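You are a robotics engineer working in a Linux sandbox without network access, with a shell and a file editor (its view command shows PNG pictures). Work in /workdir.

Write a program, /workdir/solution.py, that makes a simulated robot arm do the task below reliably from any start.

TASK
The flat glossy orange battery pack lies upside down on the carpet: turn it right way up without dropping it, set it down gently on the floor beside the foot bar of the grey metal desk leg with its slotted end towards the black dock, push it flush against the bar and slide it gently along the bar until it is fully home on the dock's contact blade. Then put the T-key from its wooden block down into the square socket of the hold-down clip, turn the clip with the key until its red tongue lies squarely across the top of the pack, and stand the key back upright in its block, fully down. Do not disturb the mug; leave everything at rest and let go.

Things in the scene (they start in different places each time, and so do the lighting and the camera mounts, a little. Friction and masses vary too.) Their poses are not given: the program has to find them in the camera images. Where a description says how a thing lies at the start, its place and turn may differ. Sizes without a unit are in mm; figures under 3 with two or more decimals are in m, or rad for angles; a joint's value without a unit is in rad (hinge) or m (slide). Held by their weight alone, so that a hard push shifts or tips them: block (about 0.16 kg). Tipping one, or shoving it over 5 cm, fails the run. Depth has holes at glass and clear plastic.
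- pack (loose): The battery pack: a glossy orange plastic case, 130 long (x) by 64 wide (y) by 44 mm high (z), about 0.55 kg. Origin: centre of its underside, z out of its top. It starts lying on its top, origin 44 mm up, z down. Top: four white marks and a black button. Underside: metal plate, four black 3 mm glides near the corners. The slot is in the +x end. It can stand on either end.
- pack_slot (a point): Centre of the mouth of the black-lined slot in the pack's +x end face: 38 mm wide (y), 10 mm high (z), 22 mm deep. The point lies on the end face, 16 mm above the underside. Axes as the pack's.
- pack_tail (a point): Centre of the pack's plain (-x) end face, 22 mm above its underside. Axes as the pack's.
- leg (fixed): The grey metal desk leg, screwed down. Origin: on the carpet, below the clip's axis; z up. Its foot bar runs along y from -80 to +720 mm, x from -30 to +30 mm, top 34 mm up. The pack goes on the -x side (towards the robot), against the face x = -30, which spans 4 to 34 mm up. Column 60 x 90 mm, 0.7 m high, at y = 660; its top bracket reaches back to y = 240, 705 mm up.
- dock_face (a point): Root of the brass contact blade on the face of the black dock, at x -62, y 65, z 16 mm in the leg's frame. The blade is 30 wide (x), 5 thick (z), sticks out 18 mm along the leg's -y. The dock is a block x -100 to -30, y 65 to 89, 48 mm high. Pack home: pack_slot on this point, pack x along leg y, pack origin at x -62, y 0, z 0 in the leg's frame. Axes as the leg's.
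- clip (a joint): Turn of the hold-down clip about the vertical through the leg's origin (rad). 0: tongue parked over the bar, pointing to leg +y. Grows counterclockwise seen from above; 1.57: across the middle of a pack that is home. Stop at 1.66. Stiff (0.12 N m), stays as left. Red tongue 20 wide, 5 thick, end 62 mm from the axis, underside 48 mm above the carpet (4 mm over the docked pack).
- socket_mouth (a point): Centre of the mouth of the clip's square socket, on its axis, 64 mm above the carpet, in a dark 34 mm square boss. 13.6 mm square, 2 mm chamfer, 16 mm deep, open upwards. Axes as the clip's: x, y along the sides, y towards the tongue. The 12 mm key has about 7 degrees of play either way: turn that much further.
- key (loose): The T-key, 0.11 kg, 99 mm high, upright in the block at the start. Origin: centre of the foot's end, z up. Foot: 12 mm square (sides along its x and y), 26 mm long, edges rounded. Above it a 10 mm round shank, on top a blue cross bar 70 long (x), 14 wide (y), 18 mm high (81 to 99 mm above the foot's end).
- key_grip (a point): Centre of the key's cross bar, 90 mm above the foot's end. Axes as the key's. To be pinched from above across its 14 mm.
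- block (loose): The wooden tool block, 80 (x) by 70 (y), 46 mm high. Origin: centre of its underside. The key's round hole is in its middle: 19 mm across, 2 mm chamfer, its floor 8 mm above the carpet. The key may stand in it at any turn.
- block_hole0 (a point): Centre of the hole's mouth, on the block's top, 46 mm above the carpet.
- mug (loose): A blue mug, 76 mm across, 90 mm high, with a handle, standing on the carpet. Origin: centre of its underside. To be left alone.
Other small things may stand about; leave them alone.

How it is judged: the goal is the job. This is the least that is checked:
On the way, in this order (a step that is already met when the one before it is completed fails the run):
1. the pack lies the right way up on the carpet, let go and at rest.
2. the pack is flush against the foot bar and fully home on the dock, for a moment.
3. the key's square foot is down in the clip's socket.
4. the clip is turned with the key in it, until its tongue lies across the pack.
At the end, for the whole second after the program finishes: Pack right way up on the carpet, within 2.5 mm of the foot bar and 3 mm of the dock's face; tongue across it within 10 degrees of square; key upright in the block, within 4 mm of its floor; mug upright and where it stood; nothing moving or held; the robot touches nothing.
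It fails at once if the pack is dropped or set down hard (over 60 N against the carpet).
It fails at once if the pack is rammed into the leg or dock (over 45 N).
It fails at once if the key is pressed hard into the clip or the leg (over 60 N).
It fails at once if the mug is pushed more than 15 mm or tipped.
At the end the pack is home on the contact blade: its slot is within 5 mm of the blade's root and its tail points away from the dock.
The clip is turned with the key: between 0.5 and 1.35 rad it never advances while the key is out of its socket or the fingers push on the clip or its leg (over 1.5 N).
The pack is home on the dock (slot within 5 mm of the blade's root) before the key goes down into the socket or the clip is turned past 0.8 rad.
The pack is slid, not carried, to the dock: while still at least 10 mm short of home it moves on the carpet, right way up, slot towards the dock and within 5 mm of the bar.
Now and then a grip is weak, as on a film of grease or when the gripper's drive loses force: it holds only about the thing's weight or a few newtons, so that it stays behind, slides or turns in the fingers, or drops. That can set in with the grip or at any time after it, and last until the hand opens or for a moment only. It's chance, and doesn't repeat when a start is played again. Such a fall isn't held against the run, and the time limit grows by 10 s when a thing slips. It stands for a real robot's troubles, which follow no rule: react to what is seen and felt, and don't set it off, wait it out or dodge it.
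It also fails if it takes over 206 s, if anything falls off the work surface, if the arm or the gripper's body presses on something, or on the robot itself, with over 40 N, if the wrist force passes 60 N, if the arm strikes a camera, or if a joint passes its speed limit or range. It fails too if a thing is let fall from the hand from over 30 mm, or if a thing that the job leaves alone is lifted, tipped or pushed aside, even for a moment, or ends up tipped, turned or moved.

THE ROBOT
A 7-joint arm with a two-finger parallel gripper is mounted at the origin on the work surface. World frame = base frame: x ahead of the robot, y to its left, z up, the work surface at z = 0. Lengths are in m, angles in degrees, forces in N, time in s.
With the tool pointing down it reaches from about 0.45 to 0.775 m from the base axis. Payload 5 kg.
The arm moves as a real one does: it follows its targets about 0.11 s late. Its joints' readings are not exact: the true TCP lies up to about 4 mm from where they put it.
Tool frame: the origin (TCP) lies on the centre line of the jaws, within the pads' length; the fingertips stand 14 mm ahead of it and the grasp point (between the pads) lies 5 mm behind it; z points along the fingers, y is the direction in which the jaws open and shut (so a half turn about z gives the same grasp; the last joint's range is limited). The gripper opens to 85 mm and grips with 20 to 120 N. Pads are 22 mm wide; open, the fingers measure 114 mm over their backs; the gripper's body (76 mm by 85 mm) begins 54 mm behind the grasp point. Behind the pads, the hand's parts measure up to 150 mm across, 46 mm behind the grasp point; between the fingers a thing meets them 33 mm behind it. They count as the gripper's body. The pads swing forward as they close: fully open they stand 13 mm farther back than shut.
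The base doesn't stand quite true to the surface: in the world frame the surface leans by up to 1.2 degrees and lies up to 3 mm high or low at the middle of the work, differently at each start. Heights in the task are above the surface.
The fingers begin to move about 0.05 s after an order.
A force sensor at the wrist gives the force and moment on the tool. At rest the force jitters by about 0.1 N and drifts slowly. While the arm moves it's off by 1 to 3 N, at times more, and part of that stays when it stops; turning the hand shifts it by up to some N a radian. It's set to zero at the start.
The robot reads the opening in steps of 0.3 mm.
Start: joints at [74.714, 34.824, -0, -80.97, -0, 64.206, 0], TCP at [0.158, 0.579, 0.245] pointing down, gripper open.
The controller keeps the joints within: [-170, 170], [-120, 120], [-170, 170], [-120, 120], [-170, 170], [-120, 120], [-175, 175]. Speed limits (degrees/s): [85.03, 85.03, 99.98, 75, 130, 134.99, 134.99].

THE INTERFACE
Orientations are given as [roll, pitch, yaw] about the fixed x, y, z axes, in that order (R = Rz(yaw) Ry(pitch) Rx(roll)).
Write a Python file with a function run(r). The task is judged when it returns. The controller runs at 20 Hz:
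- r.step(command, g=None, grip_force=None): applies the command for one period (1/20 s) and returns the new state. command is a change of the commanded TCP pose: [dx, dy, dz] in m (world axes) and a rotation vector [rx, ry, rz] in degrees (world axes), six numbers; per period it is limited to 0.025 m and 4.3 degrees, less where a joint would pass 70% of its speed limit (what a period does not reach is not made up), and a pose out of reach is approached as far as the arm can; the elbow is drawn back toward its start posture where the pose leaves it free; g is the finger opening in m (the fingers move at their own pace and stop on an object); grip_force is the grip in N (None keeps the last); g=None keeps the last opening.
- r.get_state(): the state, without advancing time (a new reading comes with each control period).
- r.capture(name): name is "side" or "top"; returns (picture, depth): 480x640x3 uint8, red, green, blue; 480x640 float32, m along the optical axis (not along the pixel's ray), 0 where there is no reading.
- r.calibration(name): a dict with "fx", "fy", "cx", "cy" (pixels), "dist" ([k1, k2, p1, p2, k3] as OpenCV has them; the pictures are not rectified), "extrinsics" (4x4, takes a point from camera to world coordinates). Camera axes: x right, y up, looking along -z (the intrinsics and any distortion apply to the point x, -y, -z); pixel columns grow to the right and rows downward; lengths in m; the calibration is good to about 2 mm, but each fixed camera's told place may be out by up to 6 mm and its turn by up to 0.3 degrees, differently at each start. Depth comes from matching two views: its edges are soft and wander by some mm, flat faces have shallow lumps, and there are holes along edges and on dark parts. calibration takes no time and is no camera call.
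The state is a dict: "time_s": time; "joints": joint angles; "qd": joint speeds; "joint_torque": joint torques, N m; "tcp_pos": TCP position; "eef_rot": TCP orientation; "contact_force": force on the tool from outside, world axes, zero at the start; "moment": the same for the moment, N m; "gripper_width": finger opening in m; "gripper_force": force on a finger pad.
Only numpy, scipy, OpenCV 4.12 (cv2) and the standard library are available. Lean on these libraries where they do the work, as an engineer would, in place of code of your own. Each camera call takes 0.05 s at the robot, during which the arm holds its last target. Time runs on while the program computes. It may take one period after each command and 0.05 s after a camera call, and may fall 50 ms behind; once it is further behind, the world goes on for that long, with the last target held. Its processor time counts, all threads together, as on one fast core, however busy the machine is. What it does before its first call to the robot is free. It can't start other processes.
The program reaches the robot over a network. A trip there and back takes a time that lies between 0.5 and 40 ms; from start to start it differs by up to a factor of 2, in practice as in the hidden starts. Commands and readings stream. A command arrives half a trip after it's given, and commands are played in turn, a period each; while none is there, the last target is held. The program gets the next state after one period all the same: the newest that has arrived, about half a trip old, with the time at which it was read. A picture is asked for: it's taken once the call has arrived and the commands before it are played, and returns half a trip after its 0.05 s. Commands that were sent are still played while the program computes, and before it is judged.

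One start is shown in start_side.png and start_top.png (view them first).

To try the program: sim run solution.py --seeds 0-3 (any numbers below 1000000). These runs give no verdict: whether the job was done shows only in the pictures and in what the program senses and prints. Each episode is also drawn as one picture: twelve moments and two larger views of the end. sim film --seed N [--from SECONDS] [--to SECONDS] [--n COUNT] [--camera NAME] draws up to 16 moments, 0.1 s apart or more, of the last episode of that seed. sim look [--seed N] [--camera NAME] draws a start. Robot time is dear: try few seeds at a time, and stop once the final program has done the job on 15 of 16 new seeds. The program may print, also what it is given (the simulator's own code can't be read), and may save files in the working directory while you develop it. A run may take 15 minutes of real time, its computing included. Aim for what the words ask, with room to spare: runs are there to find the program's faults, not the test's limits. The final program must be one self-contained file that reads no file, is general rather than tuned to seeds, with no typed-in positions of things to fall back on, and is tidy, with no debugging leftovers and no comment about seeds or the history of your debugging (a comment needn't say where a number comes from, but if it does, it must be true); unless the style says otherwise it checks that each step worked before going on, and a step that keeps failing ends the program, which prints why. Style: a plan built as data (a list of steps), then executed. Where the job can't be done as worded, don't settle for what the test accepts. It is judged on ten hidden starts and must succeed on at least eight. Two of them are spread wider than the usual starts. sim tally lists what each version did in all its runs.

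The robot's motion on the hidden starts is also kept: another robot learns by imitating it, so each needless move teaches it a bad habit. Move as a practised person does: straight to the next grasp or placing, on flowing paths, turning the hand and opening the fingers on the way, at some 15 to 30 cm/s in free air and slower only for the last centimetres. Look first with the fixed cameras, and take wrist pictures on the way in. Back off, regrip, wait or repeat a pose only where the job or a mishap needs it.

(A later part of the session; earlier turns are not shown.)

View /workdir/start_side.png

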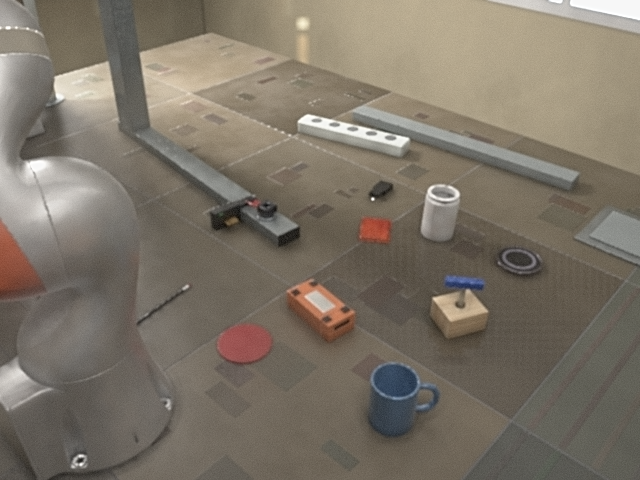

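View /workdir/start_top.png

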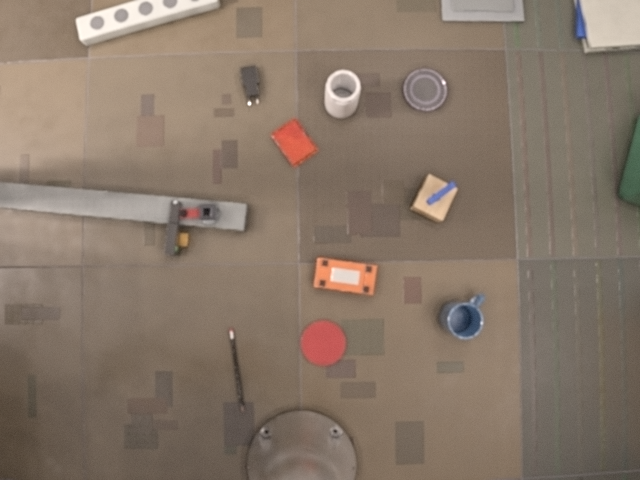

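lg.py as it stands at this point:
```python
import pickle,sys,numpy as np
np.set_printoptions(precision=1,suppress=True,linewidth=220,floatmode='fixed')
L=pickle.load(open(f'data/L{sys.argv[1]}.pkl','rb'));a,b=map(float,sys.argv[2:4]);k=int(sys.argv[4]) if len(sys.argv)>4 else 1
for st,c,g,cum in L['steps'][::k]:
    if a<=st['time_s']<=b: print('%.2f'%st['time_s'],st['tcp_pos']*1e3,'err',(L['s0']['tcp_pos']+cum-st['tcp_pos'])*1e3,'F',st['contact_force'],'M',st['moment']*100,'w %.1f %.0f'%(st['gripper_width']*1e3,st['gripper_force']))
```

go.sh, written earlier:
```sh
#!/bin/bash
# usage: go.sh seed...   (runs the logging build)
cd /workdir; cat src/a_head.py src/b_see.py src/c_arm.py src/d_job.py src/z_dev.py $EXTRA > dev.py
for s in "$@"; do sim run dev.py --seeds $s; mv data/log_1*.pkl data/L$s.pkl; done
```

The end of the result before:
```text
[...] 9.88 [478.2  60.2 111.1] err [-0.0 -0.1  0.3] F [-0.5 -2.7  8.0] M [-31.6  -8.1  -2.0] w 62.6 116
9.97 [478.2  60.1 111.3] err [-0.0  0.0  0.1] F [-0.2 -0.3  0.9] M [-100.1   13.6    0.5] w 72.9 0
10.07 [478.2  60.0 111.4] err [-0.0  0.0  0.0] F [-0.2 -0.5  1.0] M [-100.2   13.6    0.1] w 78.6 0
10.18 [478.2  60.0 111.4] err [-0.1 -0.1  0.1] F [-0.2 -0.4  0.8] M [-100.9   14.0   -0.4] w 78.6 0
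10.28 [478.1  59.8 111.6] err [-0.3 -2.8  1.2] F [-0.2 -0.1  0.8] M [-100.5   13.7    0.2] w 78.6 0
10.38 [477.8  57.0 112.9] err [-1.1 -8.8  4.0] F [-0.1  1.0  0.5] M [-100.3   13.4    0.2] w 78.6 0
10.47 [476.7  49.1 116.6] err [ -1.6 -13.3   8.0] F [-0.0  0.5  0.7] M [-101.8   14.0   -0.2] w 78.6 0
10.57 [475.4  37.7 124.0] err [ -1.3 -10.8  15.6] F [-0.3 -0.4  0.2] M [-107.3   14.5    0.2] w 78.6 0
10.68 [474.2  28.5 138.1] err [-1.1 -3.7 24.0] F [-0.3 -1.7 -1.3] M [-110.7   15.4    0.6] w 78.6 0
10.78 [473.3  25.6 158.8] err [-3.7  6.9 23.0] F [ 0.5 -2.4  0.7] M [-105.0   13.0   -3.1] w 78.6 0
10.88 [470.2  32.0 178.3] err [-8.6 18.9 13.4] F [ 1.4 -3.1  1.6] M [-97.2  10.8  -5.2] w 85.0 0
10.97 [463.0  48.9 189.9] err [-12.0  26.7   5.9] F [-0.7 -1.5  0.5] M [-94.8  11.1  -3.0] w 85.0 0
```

```bash
cd /workdir && ./go.sh 15 16 17 18 | grep -v "sway\|hand top\|hand side"
```

```text
seed 15: ran (46.02 s, 0.16 s of it while the program computed)
  peaks (forces smoothed over 0.04 s; joint_speed as a share of its limit): {'wrist_N': 24.59, 'joint_speed': 0.58}
  printed:
    0.00 start [586.3 234.1   0. ] [514.2 -68.4  22. ] yaw -66 clip 5.4
    3.43 hand offset [ 1.7 -1.6 -1.5] 0.11
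    8.72 down -0.0
    15.27 down 0.9
    19.32 flush 2.6
    23.67 home 0.4
    26.57 packhome 1.00 [ 0.1  0.4 -0. ]
    27.23 weak squeeze 22.6
    31.03 inhand [-1.   0.9 -1.4] -0.1
    34.28 seated 0 along/across [1.7 0.1] leg [1.6 0.3] z -0.4
    36.23 turned play 16.8 tq 0.09 [-1.6  1.9  0. ]
    39.43 inhand [-0.3  2.6 -2.5] 0.0
    43.28 seated 0 along/across [ 0.2 -0.1] leg [ 0.3 -0. ] z 0.4
    44.43 clip 89.0 [ 0.3  0.2 -0. ] key 0.97 [-1.   3.3  0. ]
    Done: the pack is docked and clipped, and the key is back in its block.
seed 15 drawn, picture: /workdir/pics/film_32_15.png
1 run
seed 16: ran (48.2 s, 0.17 s of it while the program computed)
  peaks (forces smoothed over 0.04 s; joint_speed as a share of its limit): {'wrist_N': 48.24, 'joint_speed': 0.58}
  printed:
    0.00 start [586.1 211.3   0. ] [455.   17.4  22. ] yaw -57 clip 14.6
    3.04 hand offset [-2.  -2.1  3.6] 0.79
    7.22 down 0.7
    12.78 down -2.3
    19.07 down 2.6
    22.77 flush 0.2
    27.27 home 1.9
    30.12 packhome 1.00 [-0.1  0.1 -0. ]
    33.83 inhand [-2.8  3.7  1.6] 0.1
    36.58 seated 0 along/across [0.4 0.1] leg [0.3 0.2] z 0.4
    38.43 turned play 19.9 tq 0.07 [-0.8 -0.5  0. ]
    41.58 inhand [-0.  -0.1  0.7] 0.1
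    45.48 seated 0 along/across [ 0.2 -0.1] leg [0.2 0. ] z -0.3
    46.63 clip 90.9 [-0.3  0.2 -0. ] key 1.00 [ 1.3 -1.   0. ]
    Done: the pack is docked and clipped, and the key is back in its block.
seed 16 drawn, picture: /workdir/pics/film_33_16.png
1 run
seed 17: ran (50.68 s, 0.41 s of it while the program computed)
  peaks (forces smoothed over 0.04 s; joint_speed as a share of its limit): {'wrist_N': 19.97, 'joint_speed': 0.58}
  printed:
    0.00 start [593.5 202.7   0. ] [430.3 115.9  22. ] yaw -96 clip 1.2
    2.79 hand offset [ 4.9 -5.5  2.2] 1.87
    8.18 down -0.6
    'lay it down' failed: the grip on the pack gave way.
    11.43 mishap
    11.62 held -0.6 0.79 [ 1.5  2.3 -5.8] gap -3.4
    14.70 look [ -86.3 -176.    65. ] [-1.0, 0.0, 0.0] block [ 582.3 -300.6   98. ] clip 1.1
    21.48 down -0.4
    25.08 flush -0.4
    29.38 home -0.6
    32.08 packhome 1.00 [-0.4 -0.4  0. ]
    35.65 inhand [-2.3  2.   0.5] -0.1
    38.90 seated 0 along/across [1.3 0.2] leg [1.3 0.2] z -1.3
    41.00 turned play 19.9 tq 0.16 [-2.1  1.1  0. ]
    44.05 inhand [-0.5  2.   0.4] 0.0
    47.95 seated 0 along/across [ 0.2 -0.1] leg [ 0.2 -0. ] z -0.3
    49.10 clip 93.5 [-0.3 -0.3  0. ] key 1.00 [2.4 0.8 0. ]
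    Done: the pack is docked and clipped, and the key is back in its block.
seed 17 drawn, picture: /workdir/pics/film_34_17.png
1 run
seed 18: ran (61.4 s, 0.43 s of it while the program computed)
  peaks (forces smoothed over 0.04 s; joint_speed as a share of its limit): {'wrist_N': 22.9, 'joint_speed': 0.58}
  printed:
    0.00 start [578.9 233.3   0. ] [618.7 -93.7  22. ] yaw -126 clip 2.1
    3.93 hand offset [-2.  -6.9  3.6] 2.26
    'stand it on end' failed: the grip on the pack gave way.
    5.61 mishap
    5.81 held 1.2 0.70 [ 5.5  6.8 -9.6] gap -9.2
    9.87 look [  76.4 -320.1   22. ] [0.0, 0.0, -1.0] block [ 629.9 -287.1   98. ] clip 2.0
    17.55 down 1.0
    'lay it down' failed: the grip on the pack gave way.
    21.10 mishap
    21.30 held -0.0 0.70 [  3.8  10.5 -11.9] gap 0.3
    24.27 look [ -85.  -166.8   65. ] [-1.0, 0.0, 0.0] block [ 629.6 -287.1   98. ] clip 2.0
    30.99 down -0.1
    34.74 flush -0.9
    39.14 home 0.8
    41.99 packhome 1.00 [0.3 0.2 0. ]
    42.66 weak squeeze 23.8
    46.36 inhand [-4.9  3.7  2.9] -0.3
    49.70 seated 0 along/across [1.2 0.1] leg [1.2 0.1] z -2.3
    51.75 turned play 19.8 tq 0.07 [-1.1  1.7  0. ]
    54.85 inhand [-0.1  2.9 -1. ] 0.0
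    58.69 seated 0 along/across [ 0.2 -0.2] leg [ 0.2 -0.1] z 0.4
    59.84 clip 91.3 [0.2 0.2 0. ] key 0.97 [0.6 3.8 0. ]
    Done: the pack is docked and clipped, and the key is back in its block.
seed 18 drawn, picture: /workdir/pics/film_35_18.png
1 run
```

```bash
cd /workdir && cat > pk.py <<'E'
import pickle,sys,numpy as np
for s in sys.argv[1:]:
    L=pickle.load(open(f'data/L{s}.pkl','rb'))
    t=np.array([x[0]['time_s'] for x in L['steps']]);F=np.array([np.linalg.norm(x[0]['contact_force']) for x in L['steps']])
    out=[]
    while F.max()>14:
        i=F.argmax();out.append((round(float(t[i]),2),round(float(F[i]))));F[abs(t-t[i])<0.6]=0
    print(s,sorted(out))
E
python3 pk.py 15 16 17 18; python3 lg.py 18 4.4 7.5 1; python3 lg.py 18 20.2 22 1
```

View /workdir/pics/film_33_16.png

```text
15 [(8.72, 17), (15.27, 30), (19.32, 22), (23.67, 18), (34.28, 20), (43.28, 20)]
16 [(5.03, 27), (7.22, 56), (12.78, 17), (19.07, 30), (22.77, 16), (27.27, 22), (36.58, 23), (45.48, 17)]
17 [(8.18, 19), (21.48, 21), (25.08, 20), (29.38, 23), (38.9, 18), (47.95, 18)]
18 [(17.55, 21), (30.99, 28), (34.74, 20), (39.14, 21), (49.7, 21), (58.69, 20)]
4.41 [648.9 -53.7  65.9] err [ -1.8  -4.1 -12.6] F [-0.3  0.5  0.9] M [ 49.5 -34.3   1.2] w 85.0 0
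4.46 [648.2 -55.3  60.5] err [ -1.9  -4.2 -12.0] F [-0.2 -0.3  0.1] M [ 49.8 -35.7   1.8] w 85.0 0
4.51 [647.3 -57.2  55.0] err [ -2.0  -3.9 -10.3] F [0.2 0.0 0.3] M [ 51.2 -36.5   1.9] w 85.0 0
4.56 [646.4 -59.0  50.1] err [-2.0 -3.5 -8.3] F [-0.1  0.1 -0.6] M [ 50.8 -37.3   1.8] w 85.0 0
4.61 [645.5 -60.6  46.1] err [-2.1 -3.3 -6.9] F [ 0.2  0.2 -0.0] M [ 50.3 -36.6   1.2] w 85.0 0
4.66 [644.5 -62.1  42.8] err [-2.1 -3.2 -6.1] F [ 0.1 -0.2 -0.6] M [ 50.5 -36.0   2.0] w 85.0 0
4.71 [643.6 -63.6  40.1] err [-2.2 -3.1 -5.8] F [-0.1 -0.4 -0.2] M [ 50.6 -35.9   1.9] w 85.0 0
4.76 [642.6 -64.9  37.5] err [-2.0 -2.9 -5.4] F [-0.3 -0.9 -0.5] M [ 49.6 -35.0   1.4] w 85.0 0
4.81 [641.7 -66.2  35.1] err [-1.9 -2.6 -4.8] F [-0.2 -0.6 -0.1] M [ 49.6 -36.1   1.7] w 85.0 0
4.86 [640.8 -67.4  32.8] err [-1.5 -2.1 -3.8] F [-0.0 -0.3  0.0] M [ 49.8 -35.7   1.7] w 85.0 0
4.91 [640.1 -68.4  31.0] err [-1.0 -1.5 -2.7] F [ 0.2 -0.3  0.1] M [ 49.4 -35.9   1.2] w 85.0 0
4.96 [639.5 -69.2  29.5] err [-0.6 -0.9 -1.6] F [-0.2 -0.6 -0.3] M [ 50.4 -36.1   1.1] w 85.0 0
5.01 [639.2 -69.7  28.7] err [-0.3 -0.4 -0.8] F [-0.3 -0.4 -0.2] M [ 49.7 -35.7   1.6] w 85.0 0
5.06 [638.9 -70.0  28.2] err [-0.1 -0.2 -0.3] F [-0.2 -0.5 -0.4] M [ 49.9 -34.9   1.9] w 85.0 0
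5.11 [638.9 -70.1  27.9] err [ 0.0 -0.1 -0.1] F [-0.2 -0.4 -0.1] M [ 49.2 -35.6   1.9] w 85.0 0
5.16 [638.8 -70.2  27.9] err [ 0.0  0.0 -0.0] F [-0.3 -0.4 -0.1] M [ 49.9 -35.6   1.9] w 81.5 0
5.21 [638.8 -70.1  27.8] err [ 0.1 -0.0  0.0] F [-0.1 -0.4  0.0] M [ 49.9 -36.0   1.8] w 74.9 0
5.26 [638.9 -70.1  27.9] err [ 0.0 -0.0  0.0] F [-0.2 -0.4 -0.1] M [ 50.1 -35.5   1.7] w 68.3 0
5.31 [638.9 -70.2  28.0] err [-0.0  0.0 -0.1] F [0.5 0.3 2.6] M [ 49.5 -30.6 -13.0] w 63.7 22
5.36 [639.0 -70.1  28.0] err [-0.1 -0.0 -0.2] F [-0.0 -0.2  3.5] M [  7.9 -30.1  -1.0] w 63.7 22
5.41 [639.0 -70.2  28.1] err [-0.1 -0.0 -0.1] F [0.6 0.5 6.3] M [-10.6 -21.3  -0.9] w 63.1 66
5.46 [639.0 -70.1  28.2] err [-0.1 -0.0 -0.1] F [0.3 0.9 6.4] M [ -0.3 -16.3  -7.3] w 63.1 86
5.51 [639.0 -70.2  28.2] err [-0.1 -0.0  0.1] F [0.7 0.0 3.3] M [ 15.6 -39.9  16.2] w 63.1 87
5.56 [639.0 -70.1  28.2] err [-0.1 -0.0  0.3] F [ 1.0 -0.4 -2.3] M [ 67.4 -72.1  13.3] w 63.4 52
5.61 [638.9 -70.2  28.2] err [-0.1 -0.0  1.3] F [ 0.8 -0.7 -3.0] M [ 61.0 -76.9  20.2] w 63.7 36
5.66 [638.9 -70.1  28.5] err [-0.0 -0.0  1.0] F [ 0.6 -1.0 -3.5] M [ 63.1 -71.2  16.8] w 63.7 34
5.71 [638.9 -70.2  29.0] err [-0.0  0.0  0.5] F [ 0.3 -1.3 -2.8] M [ 58.0 -65.8  12.8] w 63.7 33
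5.76 [638.8 -70.2  29.2] err [0.1 0.0 0.3] F [ 0.1 -1.1 -2.8] M [ 57.2 -63.5  10.9] w 63.7 33
5.81 [638.8 -70.2  29.4] err [0.0 0.1 0.2] F [ 0.1 -0.9 -2.7] M [ 57.3 -64.7  12.2] w 63.7 33
6.12 [638.9 -70.2  29.4] err [-0.0  0.1  0.1] F [ 0.3 -0.9 -2.9] M [ 58.1 -67.8  14.1] w 63.7 33
6.17 [638.8 -70.2  29.5] err [0.0 0.0 0.0] F [-0.3 -0.1  0.2] M [ 49.7 -35.1   0.7] w 67.2 0
6.22 [638.9 -70.2  29.5] err [-0.0 -0.0  0.0] F [-0.0 -0.1  0.0] M [ 50.2 -35.6   1.0] w 74.0 0
6.27 [638.9 -70.2  29.5] err [-0.0 -0.0  0.0] F [-0.1 -0.2  0.1] M [ 50.2 -35.9   1.8] w 79.2 0
6.32 [638.9 -70.2  29.5] err [-0.0 -0.0 -0.0] F [-0.0 -0.2 -0.0] M [ 49.7 -35.7   1.1] w 79.8 0
6.37 [638.8 -70.2  29.5] err [ 0.0 -0.0  0.0] F [-0.1 -0.3 -0.1] M [ 49.5 -36.1   1.7] w 79.8 0
6.42 [638.8 -70.2  29.5] err [0.1 0.1 0.1] F [-0.1 -0.3 -0.1] M [ 49.6 -35.5   1.3] w 79.8 0
6.47 [638.9 -70.2  29.6] err [0.3 0.5 0.9] F [-0.1 -0.2 -0.1] M [ 50.2 -35.7   1.9] w 79.8 0
6.52 [638.9 -70.0  29.8] err [1.1 1.4 2.6] F [-0.3 -0.6 -0.4] M [ 50.3 -36.1   1.5] w 79.8 0
6.57 [639.2 -69.5  30.6] err [2.1 2.7 5.1] F [-0.5 -0.6 -0.6] M [ 50.1 -35.6   1.3] w 79.8 0
6.62 [639.9 -68.6  32.3] err [3.3 4.4 8.1] F [-0.2 -1.2 -0.9] M [ 49.4 -35.0   1.4] w 79.8 0
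6.67 [641.0 -67.0  35.3] err [ 4.4  6.0 11.2] F [-0.3 -1.0 -0.4] M [ 50.2 -35.4   2.2] w 79.8 0
6.72 [642.7 -64.7  39.6] err [ 4.9  6.8 14.2] F [ 0.1 -0.5 -0.4] M [ 50.9 -35.9   1.6] w 79.8 0
6.77 [644.7 -61.9  45.2] err [ 4.7  6.5 17.3] F [-0.1 -0.0 -1.1] M [ 51.6 -37.6   2.3] w 79.8 0
6.82 [646.8 -59.0  52.2] err [ 3.8  5.3 20.6] F [ 0.5  1.4 -1.7] M [ 53.3 -38.9   1.3] w 79.8 0
6.87 [648.6 -56.3  60.5] err [ 2.6  3.7 24.2] F [ 0.7  0.1 -1.8] M [ 55.3 -39.8   1.8] w 79.8 0
6.92 [649.9 -54.5  70.4] err [ 1.4  2.1 27.4] F [ 0.5  0.2 -2.2] M [ 54.9 -40.0   1.0] w 79.8 0
6.97 [650.7 -53.2  81.8] err [ 0.4  0.9 29.8] F [-0.2 -0.8 -1.5] M [ 54.9 -39.4   1.3] w 79.8 0
7.02 [651.0 -52.6  94.4] err [-0.2  0.2 31.2] F [-1.2 -0.2 -1.7] M [ 53.0 -38.4   2.1] w 79.8 0
7.07 [651.1 -52.5 107.9] err [-0.5 -0.1 31.8] F [-0.9 -0.4 -1.4] M [ 51.0 -37.2   1.4] w 79.8 0
7.12 [651.0 -52.5 121.8] err [-0.7 -0.1 31.7] F [ 0.0 -0.5 -1.1] M [ 50.0 -36.5   2.0] w 79.8 0
7.17 [650.8 -52.5 135.6] err [-1.3  0.7 30.8] F [-0.1  0.7 -0.3] M [ 48.9 -35.8   2.5] w 79.8 0
7.22 [650.4 -52.4 149.4] err [-2.9  2.8 28.4] F [-0.5 -0.1  0.9] M [ 46.7 -36.6   3.2] w 79.8 0
7.27 [649.5 -51.6 162.3] err [-5.3  6.4 24.4] F [ 0.1 -1.3  1.9] M [ 43.3 -37.6   5.0] w 79.8 0
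7.32 [647.7 -49.5 173.7] err [-8.8 11.2 18.9] F [ 1.0 -2.6  0.7] M [ 39.9 -38.1   6.8] w 83.2 0
7.37 [644.7 -45.6 183.0] err [-11.6  15.2  12.8] F [ 2.2 -1.7  0.7] M [ 38.2 -37.8   7.3] w 85.0 0
7.42 [640.2 -39.6 189.7] err [-13.2  17.5   7.7] F [ 1.4 -1.1  2.2] M [ 39.4 -34.8   5.5] w 85.0 0
7.47 [634.8 -32.4 194.0] err [-14.3  19.0   4.6] F [1.2 0.1 2.0] M [ 42.6 -33.1   3.8] w 85.0 0
20.20 [468.4  64.5 107.7] err [ 0.2  0.1 -1.0] F [-0.0 -0.4 -0.2] M [88.1 -8.3  4.2] w 85.0 0
20.25 [468.5  64.6 106.9] err [ 0.1 -0.0 -0.5] F [ 0.1  0.2 -1.0] M [92.6 -8.7  4.8] w 85.0 0
20.30 [468.4  64.8 106.4] err [ 0.2 -0.1 -0.1] F [ 0.4 -0.1 -1.0] M [93.9 -7.7  4.3] w 85.0 0
20.35 [468.5  64.8 106.2] err [ 0.1 -0.2  0.1] F [ 0.4 -0.4 -0.3] M [93.7 -7.8  4.4] w 85.0 0
20.40 [468.5  64.7 106.1] err [ 0.1 -0.1  0.2] F [ 0.1 -0.5 -0.4] M [92.4 -7.4  4.1] w 85.0 0
20.45 [468.5  64.7 106.2] err [ 0.1 -0.1  0.2] F [-0.1 -0.9  0.0] M [91.8 -7.8  4.6] w 81.5 0
20.50 [468.5  64.7 106.2] err [ 0.1 -0.1  0.1] F [-0.1 -0.9  0.2] M [90.2 -7.5  4.2] w 74.9 0
20.55 [468.6  64.6 106.3] err [ 0.0 -0.0  0.1] F [ 8.5 -0.1  5.4] M [  -5.6 -113.8  137.2] w 68.3 4
20.60 [468.6  64.6 106.5] err [-0.0  0.0 -0.1] F [1.2 0.5 3.2] M [48.8 24.2  1.6] w 63.7 29
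20.65 [468.6  64.6 106.5] err [-0.0  0.0 -0.1] F [ 0.3 -0.5  3.0] M [50.3  6.5  8.9] w 63.7 29
20.70 [468.6  64.6 106.6] err [-0.0  0.0 -0.1] F [-0.2  1.0  5.8] M [31.6 16.6  0.8] w 63.1 67
20.75 [468.6  64.7 106.6] err [-0.1 -0.1  0.0] F [-0.0  1.5  6.0] M [35.7 19.9 -2.5] w 62.9 86
20.80 [468.6  64.7 106.7] err [-0.1 -0.1  0.1] F [-0.2  1.5  5.1] M [55.0 19.0 -4.5] w 62.6 107
20.85 [468.6  64.7 106.7] err [-0.0 -0.1  0.3] F [0.1 0.8 2.4] M [87.5  9.7 -0.7] w 62.6 108
20.90 [468.6  64.7 106.8] err [-0.1 -0.1  1.1] F [-0.0  0.1 -1.0] M [127.6  -2.3   2.9] w 62.6 108
20.95 [468.6  64.7 107.0] err [-0.1 -0.1  3.2] F [-0.0 -0.9 -6.0] M [194.9 -20.0   5.9] w 62.6 109
21.00 [468.5  64.7 107.8] err [-0.0  0.1  5.7] F [-0.5 -1.3 -6.8] M [192.1 -20.2   6.0] w 62.6 108
21.05 [468.4  64.8 109.7] err [0.1 0.6 8.1] F [-0.5 -0.9 -6.5] M [173.8 -17.2   5.3] w 63.1 66
21.10 [468.4  65.1 112.6] err [0.1 0.3 6.2] F [-0.3 -1.3 -6.9] M [187.4 -14.5   1.2] w 62.6 113
21.15 [468.5  65.3 115.8] err [-0.0  0.1  3.0] F [-0.0 -1.4 -3.4] M [173.3 -19.0   6.5] w 62.6 113
21.20 [468.6  65.4 117.7] err [-0.1 -0.1  1.1] F [ 0.3 -1.2 -4.0] M [174.9 -20.4   7.9] w 62.6 113
21.25 [468.5  65.4 118.4] err [-0.1 -0.1  0.5] F [-0.2 -1.1 -4.9] M [181.9 -18.2   5.8] w 62.6 113
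21.30 [468.5  65.5 118.5] err [-0.0 -0.1  0.3] F [-0.1 -1.0 -5.3] M [183.8 -18.4   5.3] w 62.6 113
21.67 [468.4  65.5 118.6] err [ 0.0 -0.1  0.2] F [ 0.1 -1.0 -5.6] M [184.7 -19.1   5.5] w 62.6 113
21.72 [468.4  65.4 118.6] err [ 0.0 -0.1  0.2] F [-0.4 -0.6  0.2] M [91.4 -7.0  2.3] w 66.0 0
21.77 [468.4  65.4 118.8] err [ 0.0 -0.0  0.1] F [ 0.1 -1.1  0.1] M [88.8 -8.0  4.3] w 72.9 0
21.82 [468.4  65.3 118.8] err [0.0 0.0 0.0] F [ 0.0 -1.1  0.4] M [89.1 -7.1  4.4] w 78.1 0
21.87 [468.4  65.4 118.8] err [-0.0 -0.0  0.0] F [-0.0 -1.0  0.3] M [89.3 -7.6  4.6] w 78.6 0
21.92 [468.4  65.3 118.8] err [0.0 0.0 0.0] F [-0.0 -1.1  0.3] M [89.3 -7.8  4.3] w 78.6 0
21.97 [468.4  65.3 118.8] err [0.0 0.2 0.1] F [ 0.0 -1.0  0.2] M [88.9 -8.1  4.2] w 78.6 0
```

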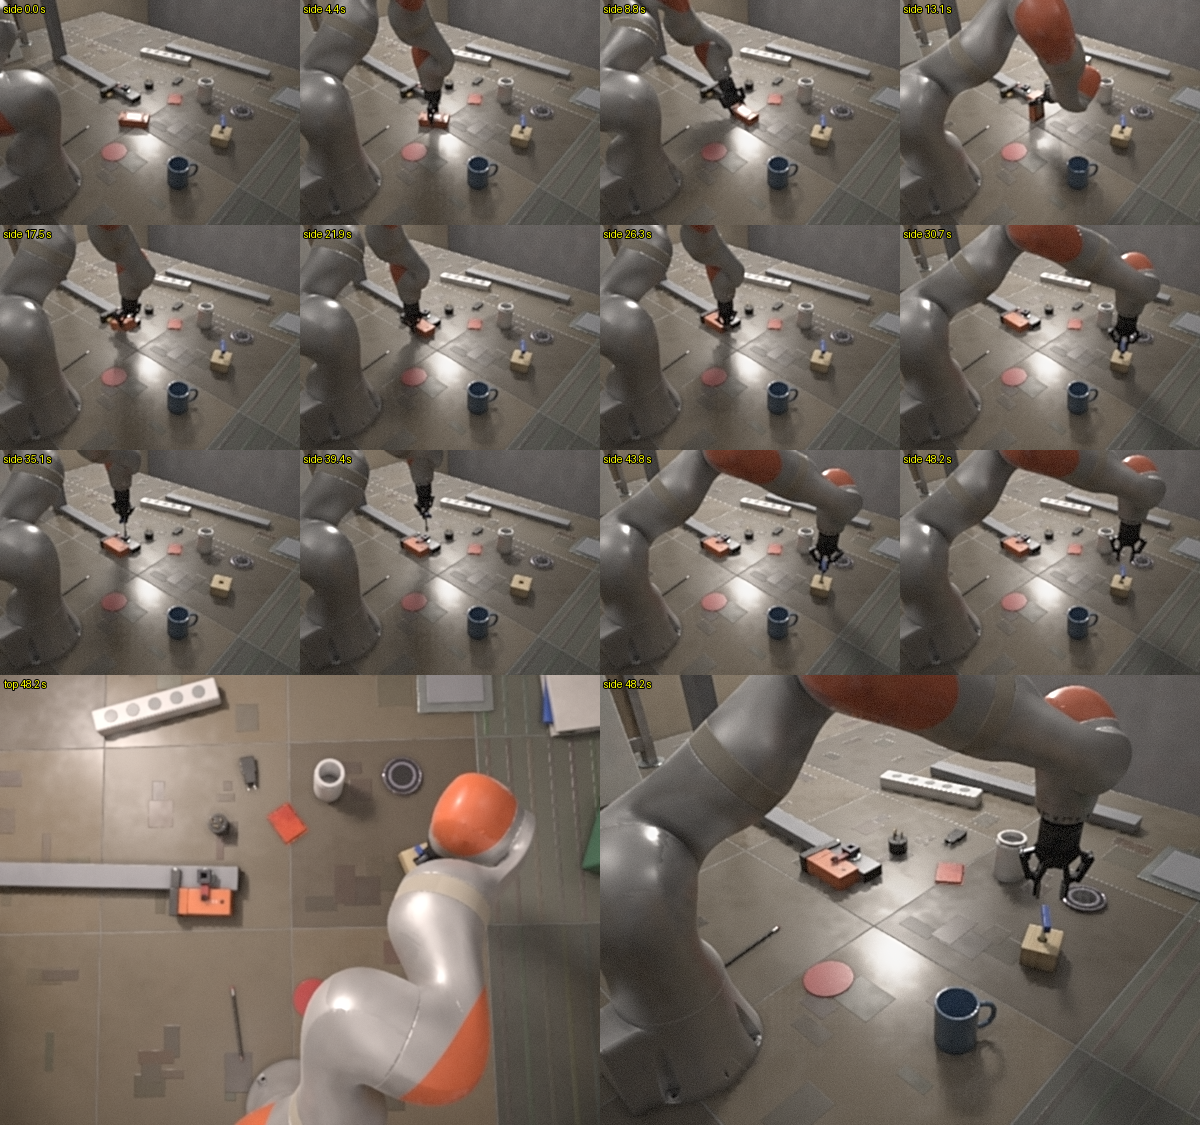

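```bash
cd /workdir && python3 lg.py 16 4.5 5.4 1; echo; python3 lg.py 16 6.7 7.6 1; echo; python3 lg.py 16 18.7 19.4 1; sim tally | tail -3
```

```text
4.53 [453.0  15.5  29.5] err [ 0.1  0.0 -1.3] F [ 1.0  0.2 -0.4] M [ 2.8 -3.8  1.8] w 85.0 0
4.58 [453.0  15.5  28.7] err [ 0.1  0.0 -0.6] F [ 1.0  0.3 -0.3] M [ 2.3 -4.0  1.6] w 85.0 0
4.62 [452.9  15.5  28.3] err [ 0.1  0.0 -0.2] F [ 0.8  0.1 -0.2] M [ 1.6 -4.2  1.0] w 85.0 0
4.67 [453.0  15.6  28.2] err [ 0.0 -0.0 -0.0] F [ 0.7  0.4 -0.2] M [ 1.5 -4.2  0.8] w 81.5 0
4.72 [453.0  15.5  28.1] err [0.0 0.0 0.0] F [0.8 0.3 0.1] M [ 1.7 -3.7  1.0] w 74.9 0
4.78 [453.0  15.6  28.1] err [ 0.1 -0.0  0.0] F [0.9 0.4 0.1] M [ 1.6 -4.0  1.3] w 68.3 0
4.83 [453.2  15.6  28.2] err [-0.1 -0.1 -0.1] F [-0.9  1.4 13.4] M [13.9 69.9  1.4] w 63.7 20
4.88 [453.2  15.7  28.2] err [-0.1 -0.1 -0.1] F [0.0 1.8 8.8] M [27.0 21.1  2.2] w 63.7 21
4.92 [453.2  15.6  28.4] err [-0.1 -0.1 -0.1] F [-3.4  2.0 24.4] M [30.8 89.2  1.6] w 63.1 59
4.97 [453.2  15.6  28.5] err [-0.1 -0.0 -0.1] F [-4.2  1.8 26.3] M [ 26.0 105.9   2.6] w 62.9 81
5.03 [453.1  15.6  28.6] err [-0.1 -0.1 -0.1] F [-4.6  1.7 26.6] M [ 20.9 113.5   2.2] w 62.6 102
5.08 [453.1  15.6  28.7] err [-0.0 -0.1  0.1] F [-2.6  1.3 18.4] M [14.7 76.6  3.2] w 62.6 104
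5.12 [453.2  15.6  28.8] err [-0.1 -0.0  0.9] F [-0.6  0.9  9.4] M [ 8.5 35.1  2.7] w 62.3 106
5.17 [453.1  15.6  28.9] err [0.1 0.0 2.9] F [ 0.7  0.2 -5.7] M [ 0.1 -2.4  1.2] w 62.3 110
5.22 [452.9  15.6  29.8] err [ 0.7 -0.0  5.5] F [ 0.6  0.1 -6.2] M [ 1.6 -3.6  1.5] w 62.3 110
5.28 [453.0  15.5  31.6] err [2.0 0.0 7.6] F [ 0.3  0.4 -6.6] M [ 1.5 -2.0  1.7] w 62.3 110
5.33 [453.5  15.5  34.6] err [ 4.1 -0.2  8.5] F [-0.9  0.9 -6.1] M [2.2 0.8 2.1] w 62.3 110
5.38 [454.8  15.4  38.1] err [ 6.7 -0.2  7.8] F [-1.0  0.2 -5.5] M [2.1 4.0 2.0] w 62.3 110

6.72 [515.1  12.3  33.0] err [ 0.2  0.0 -1.0] F [ 0.1  0.1 -5.1] M [-1.0 -1.3  0.4] w 62.3 110
6.78 [515.1  12.2  32.5] err [ 0.2  0.1 -1.0] F [ 0.3 -0.4 -5.3] M [-0.9 -1.1 -0.0] w 62.3 110
6.83 [515.1  12.3  32.0] err [ 0.2  0.0 -1.0] F [ 0.3 -0.3 -5.1] M [-1.9 -1.5  0.0] w 62.3 110
6.88 [515.1  12.2  31.5] err [ 0.2  0.0 -1.0] F [ 0.2 -0.2 -5.2] M [-1.5 -1.3 -0.1] w 62.3 110
6.92 [515.1  12.3  31.0] err [ 0.2 -0.0 -1.0] F [ 0.4 -0.3 -4.9] M [-1.7 -1.7  0.7] w 62.3 110
6.97 [515.1  12.2  30.5] err [ 0.2  0.0 -1.0] F [ 0.3 -0.2 -5.1] M [-1.8 -1.8  0.5] w 62.3 110
7.03 [515.1  12.2  30.0] err [ 0.2  0.0 -1.0] F [ 0.3  0.1 -5.1] M [-1.7 -2.2  0.2] w 62.3 110
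7.08 [515.1  12.3  29.5] err [ 0.2 -0.0 -1.0] F [ 0.5 -0.0 -5.2] M [-1.1 -1.1  0.1] w 62.3 110
7.12 [515.1  12.3  29.0] err [ 0.2 -0.0 -1.0] F [ 0.2  0.0 -5.0] M [-1.5 -1.9  0.8] w 62.3 110
7.17 [515.1  12.2  28.8] err [ 0.2  0.0 -1.2] F [-9.2 -0.2 32.0] M [-10.4 161.9   3.4] w 62.3 114
7.22 [515.2  12.3  28.7] err [ 0.1 -0.0  0.3] F [-14.9  -0.5  53.8] M [-15.6 281.2   2.7] w 62.3 117
7.28 [515.1  12.2  28.8] err [0.2 0.0 0.2] F [-11.0  -0.4  31.7] M [-11.2 202.0   2.9] w 62.3 115
7.33 [515.2  12.2  28.8] err [0.1 0.0 0.1] F [ 1.0 -0.2  0.4] M [ 0.2 -7.0  0.8] w 65.7 0
7.38 [515.3  12.2  28.9] err [-0.0  0.0  0.1] F [ 0.6 -0.2 -0.0] M [ 0.6 -1.9  0.7] w 72.6 0
7.42 [515.3  12.2  28.9] err [0.0 0.0 0.1] F [ 0.4 -0.2  0.1] M [ 0.5 -1.3 -0.1] w 76.1 0
7.47 [515.3  12.2  28.9] err [0.0 0.0 0.0] F [ 0.2 -0.1 -0.0] M [ 0.6 -1.7  0.9] w 76.3 0
7.53 [515.3  12.3  28.9] err [0.0 0.1 0.1] F [ 0.3 -0.1  0.0] M [ 0.6 -1.3  0.7] w 76.3 0
7.58 [515.3  12.2  28.9] err [0.1 0.6 0.5] F [ 0.2 -0.2  0.0] M [ 0.1 -1.3  0.7] w 79.8 0

18.73 [493.3 125.3  32.3] err [ 0.1  0.1 -1.0] F [ 0.1  0.3 -5.7] M [-139.8    6.1    1.0] w 62.6 110
18.77 [493.3 125.2  31.8] err [ 0.1  0.1 -1.0] F [ 0.1  0.3 -5.7] M [-139.5    6.1    1.5] w 62.6 110
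18.82 [493.3 125.3  31.3] err [ 0.1  0.1 -1.0] F [ 0.1  0.3 -5.6] M [-139.9    6.3    1.2] w 62.6 110
18.88 [493.3 125.2  30.8] err [ 0.1  0.1 -0.9] F [ 0.1  0.3 -5.5] M [-139.5    6.1    1.2] w 62.6 110
18.93 [493.2 125.3  30.3] err [ 0.1  0.1 -1.0] F [ 0.1  0.4 -5.5] M [-139.4    6.5    1.5] w 62.6 110
18.98 [493.3 125.3  29.8] err [ 0.1  0.1 -1.0] F [ 0.1  0.5 -5.8] M [-139.4    5.9    1.8] w 62.6 110
19.02 [493.3 125.3  29.4] err [ 0.1  0.0 -1.1] F [-2.3 -2.7 11.3] M [-27.0  25.9  24.4] w 62.6 112
19.07 [493.3 125.4  29.2] err [ 0.0 -0.0  0.4] F [-4.9 -8.0 28.3] M [80.7 61.5 56.2] w 62.6 114
19.12 [493.4 125.4  29.3] err [-0.0 -0.1  0.3] F [-3.3 -4.0 17.2] M [19.6 49.8 45.8] w 62.6 113
19.18 [493.3 125.3  29.4] err [0.0 0.0 0.3] F [ 0.9  0.3 -0.2] M [-60.6  -0.3  -1.5] w 66.0 0
19.23 [493.4 125.3  29.5] err [-0.0  0.0  0.1] F [ 0.2  0.4 -0.5] M [-60.5   3.2   1.6] w 72.9 0
19.27 [493.3 125.4  29.6] err [0.0 0.0 0.0] F [ 0.2  0.6 -0.5] M [-59.7   3.1   1.5] w 76.3 0
19.32 [493.3 125.3  29.6] err [0.0 0.0 0.0] F [ 0.1  0.6 -0.5] M [-59.8   3.0   1.5] w 76.6 0
19.38 [493.4 125.3  29.6] err [-0.0 -0.1  0.2] F [ 0.2  0.6 -0.5] M [-59.8   3.4   1.0] w 76.6 0
version 11, dev.py: 3 runs, on seeds 13-15; peak wrist force 61 N, highest fall 0 mm, largest shift of a thing to be left alone 0 mm
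version 12, dev.py: 4 runs, on seeds 15-18; peak wrist force 48 N, highest fall 3 mm, largest shift of a thing to be left alone 0 mm
The program as it stands hasn't run.
```

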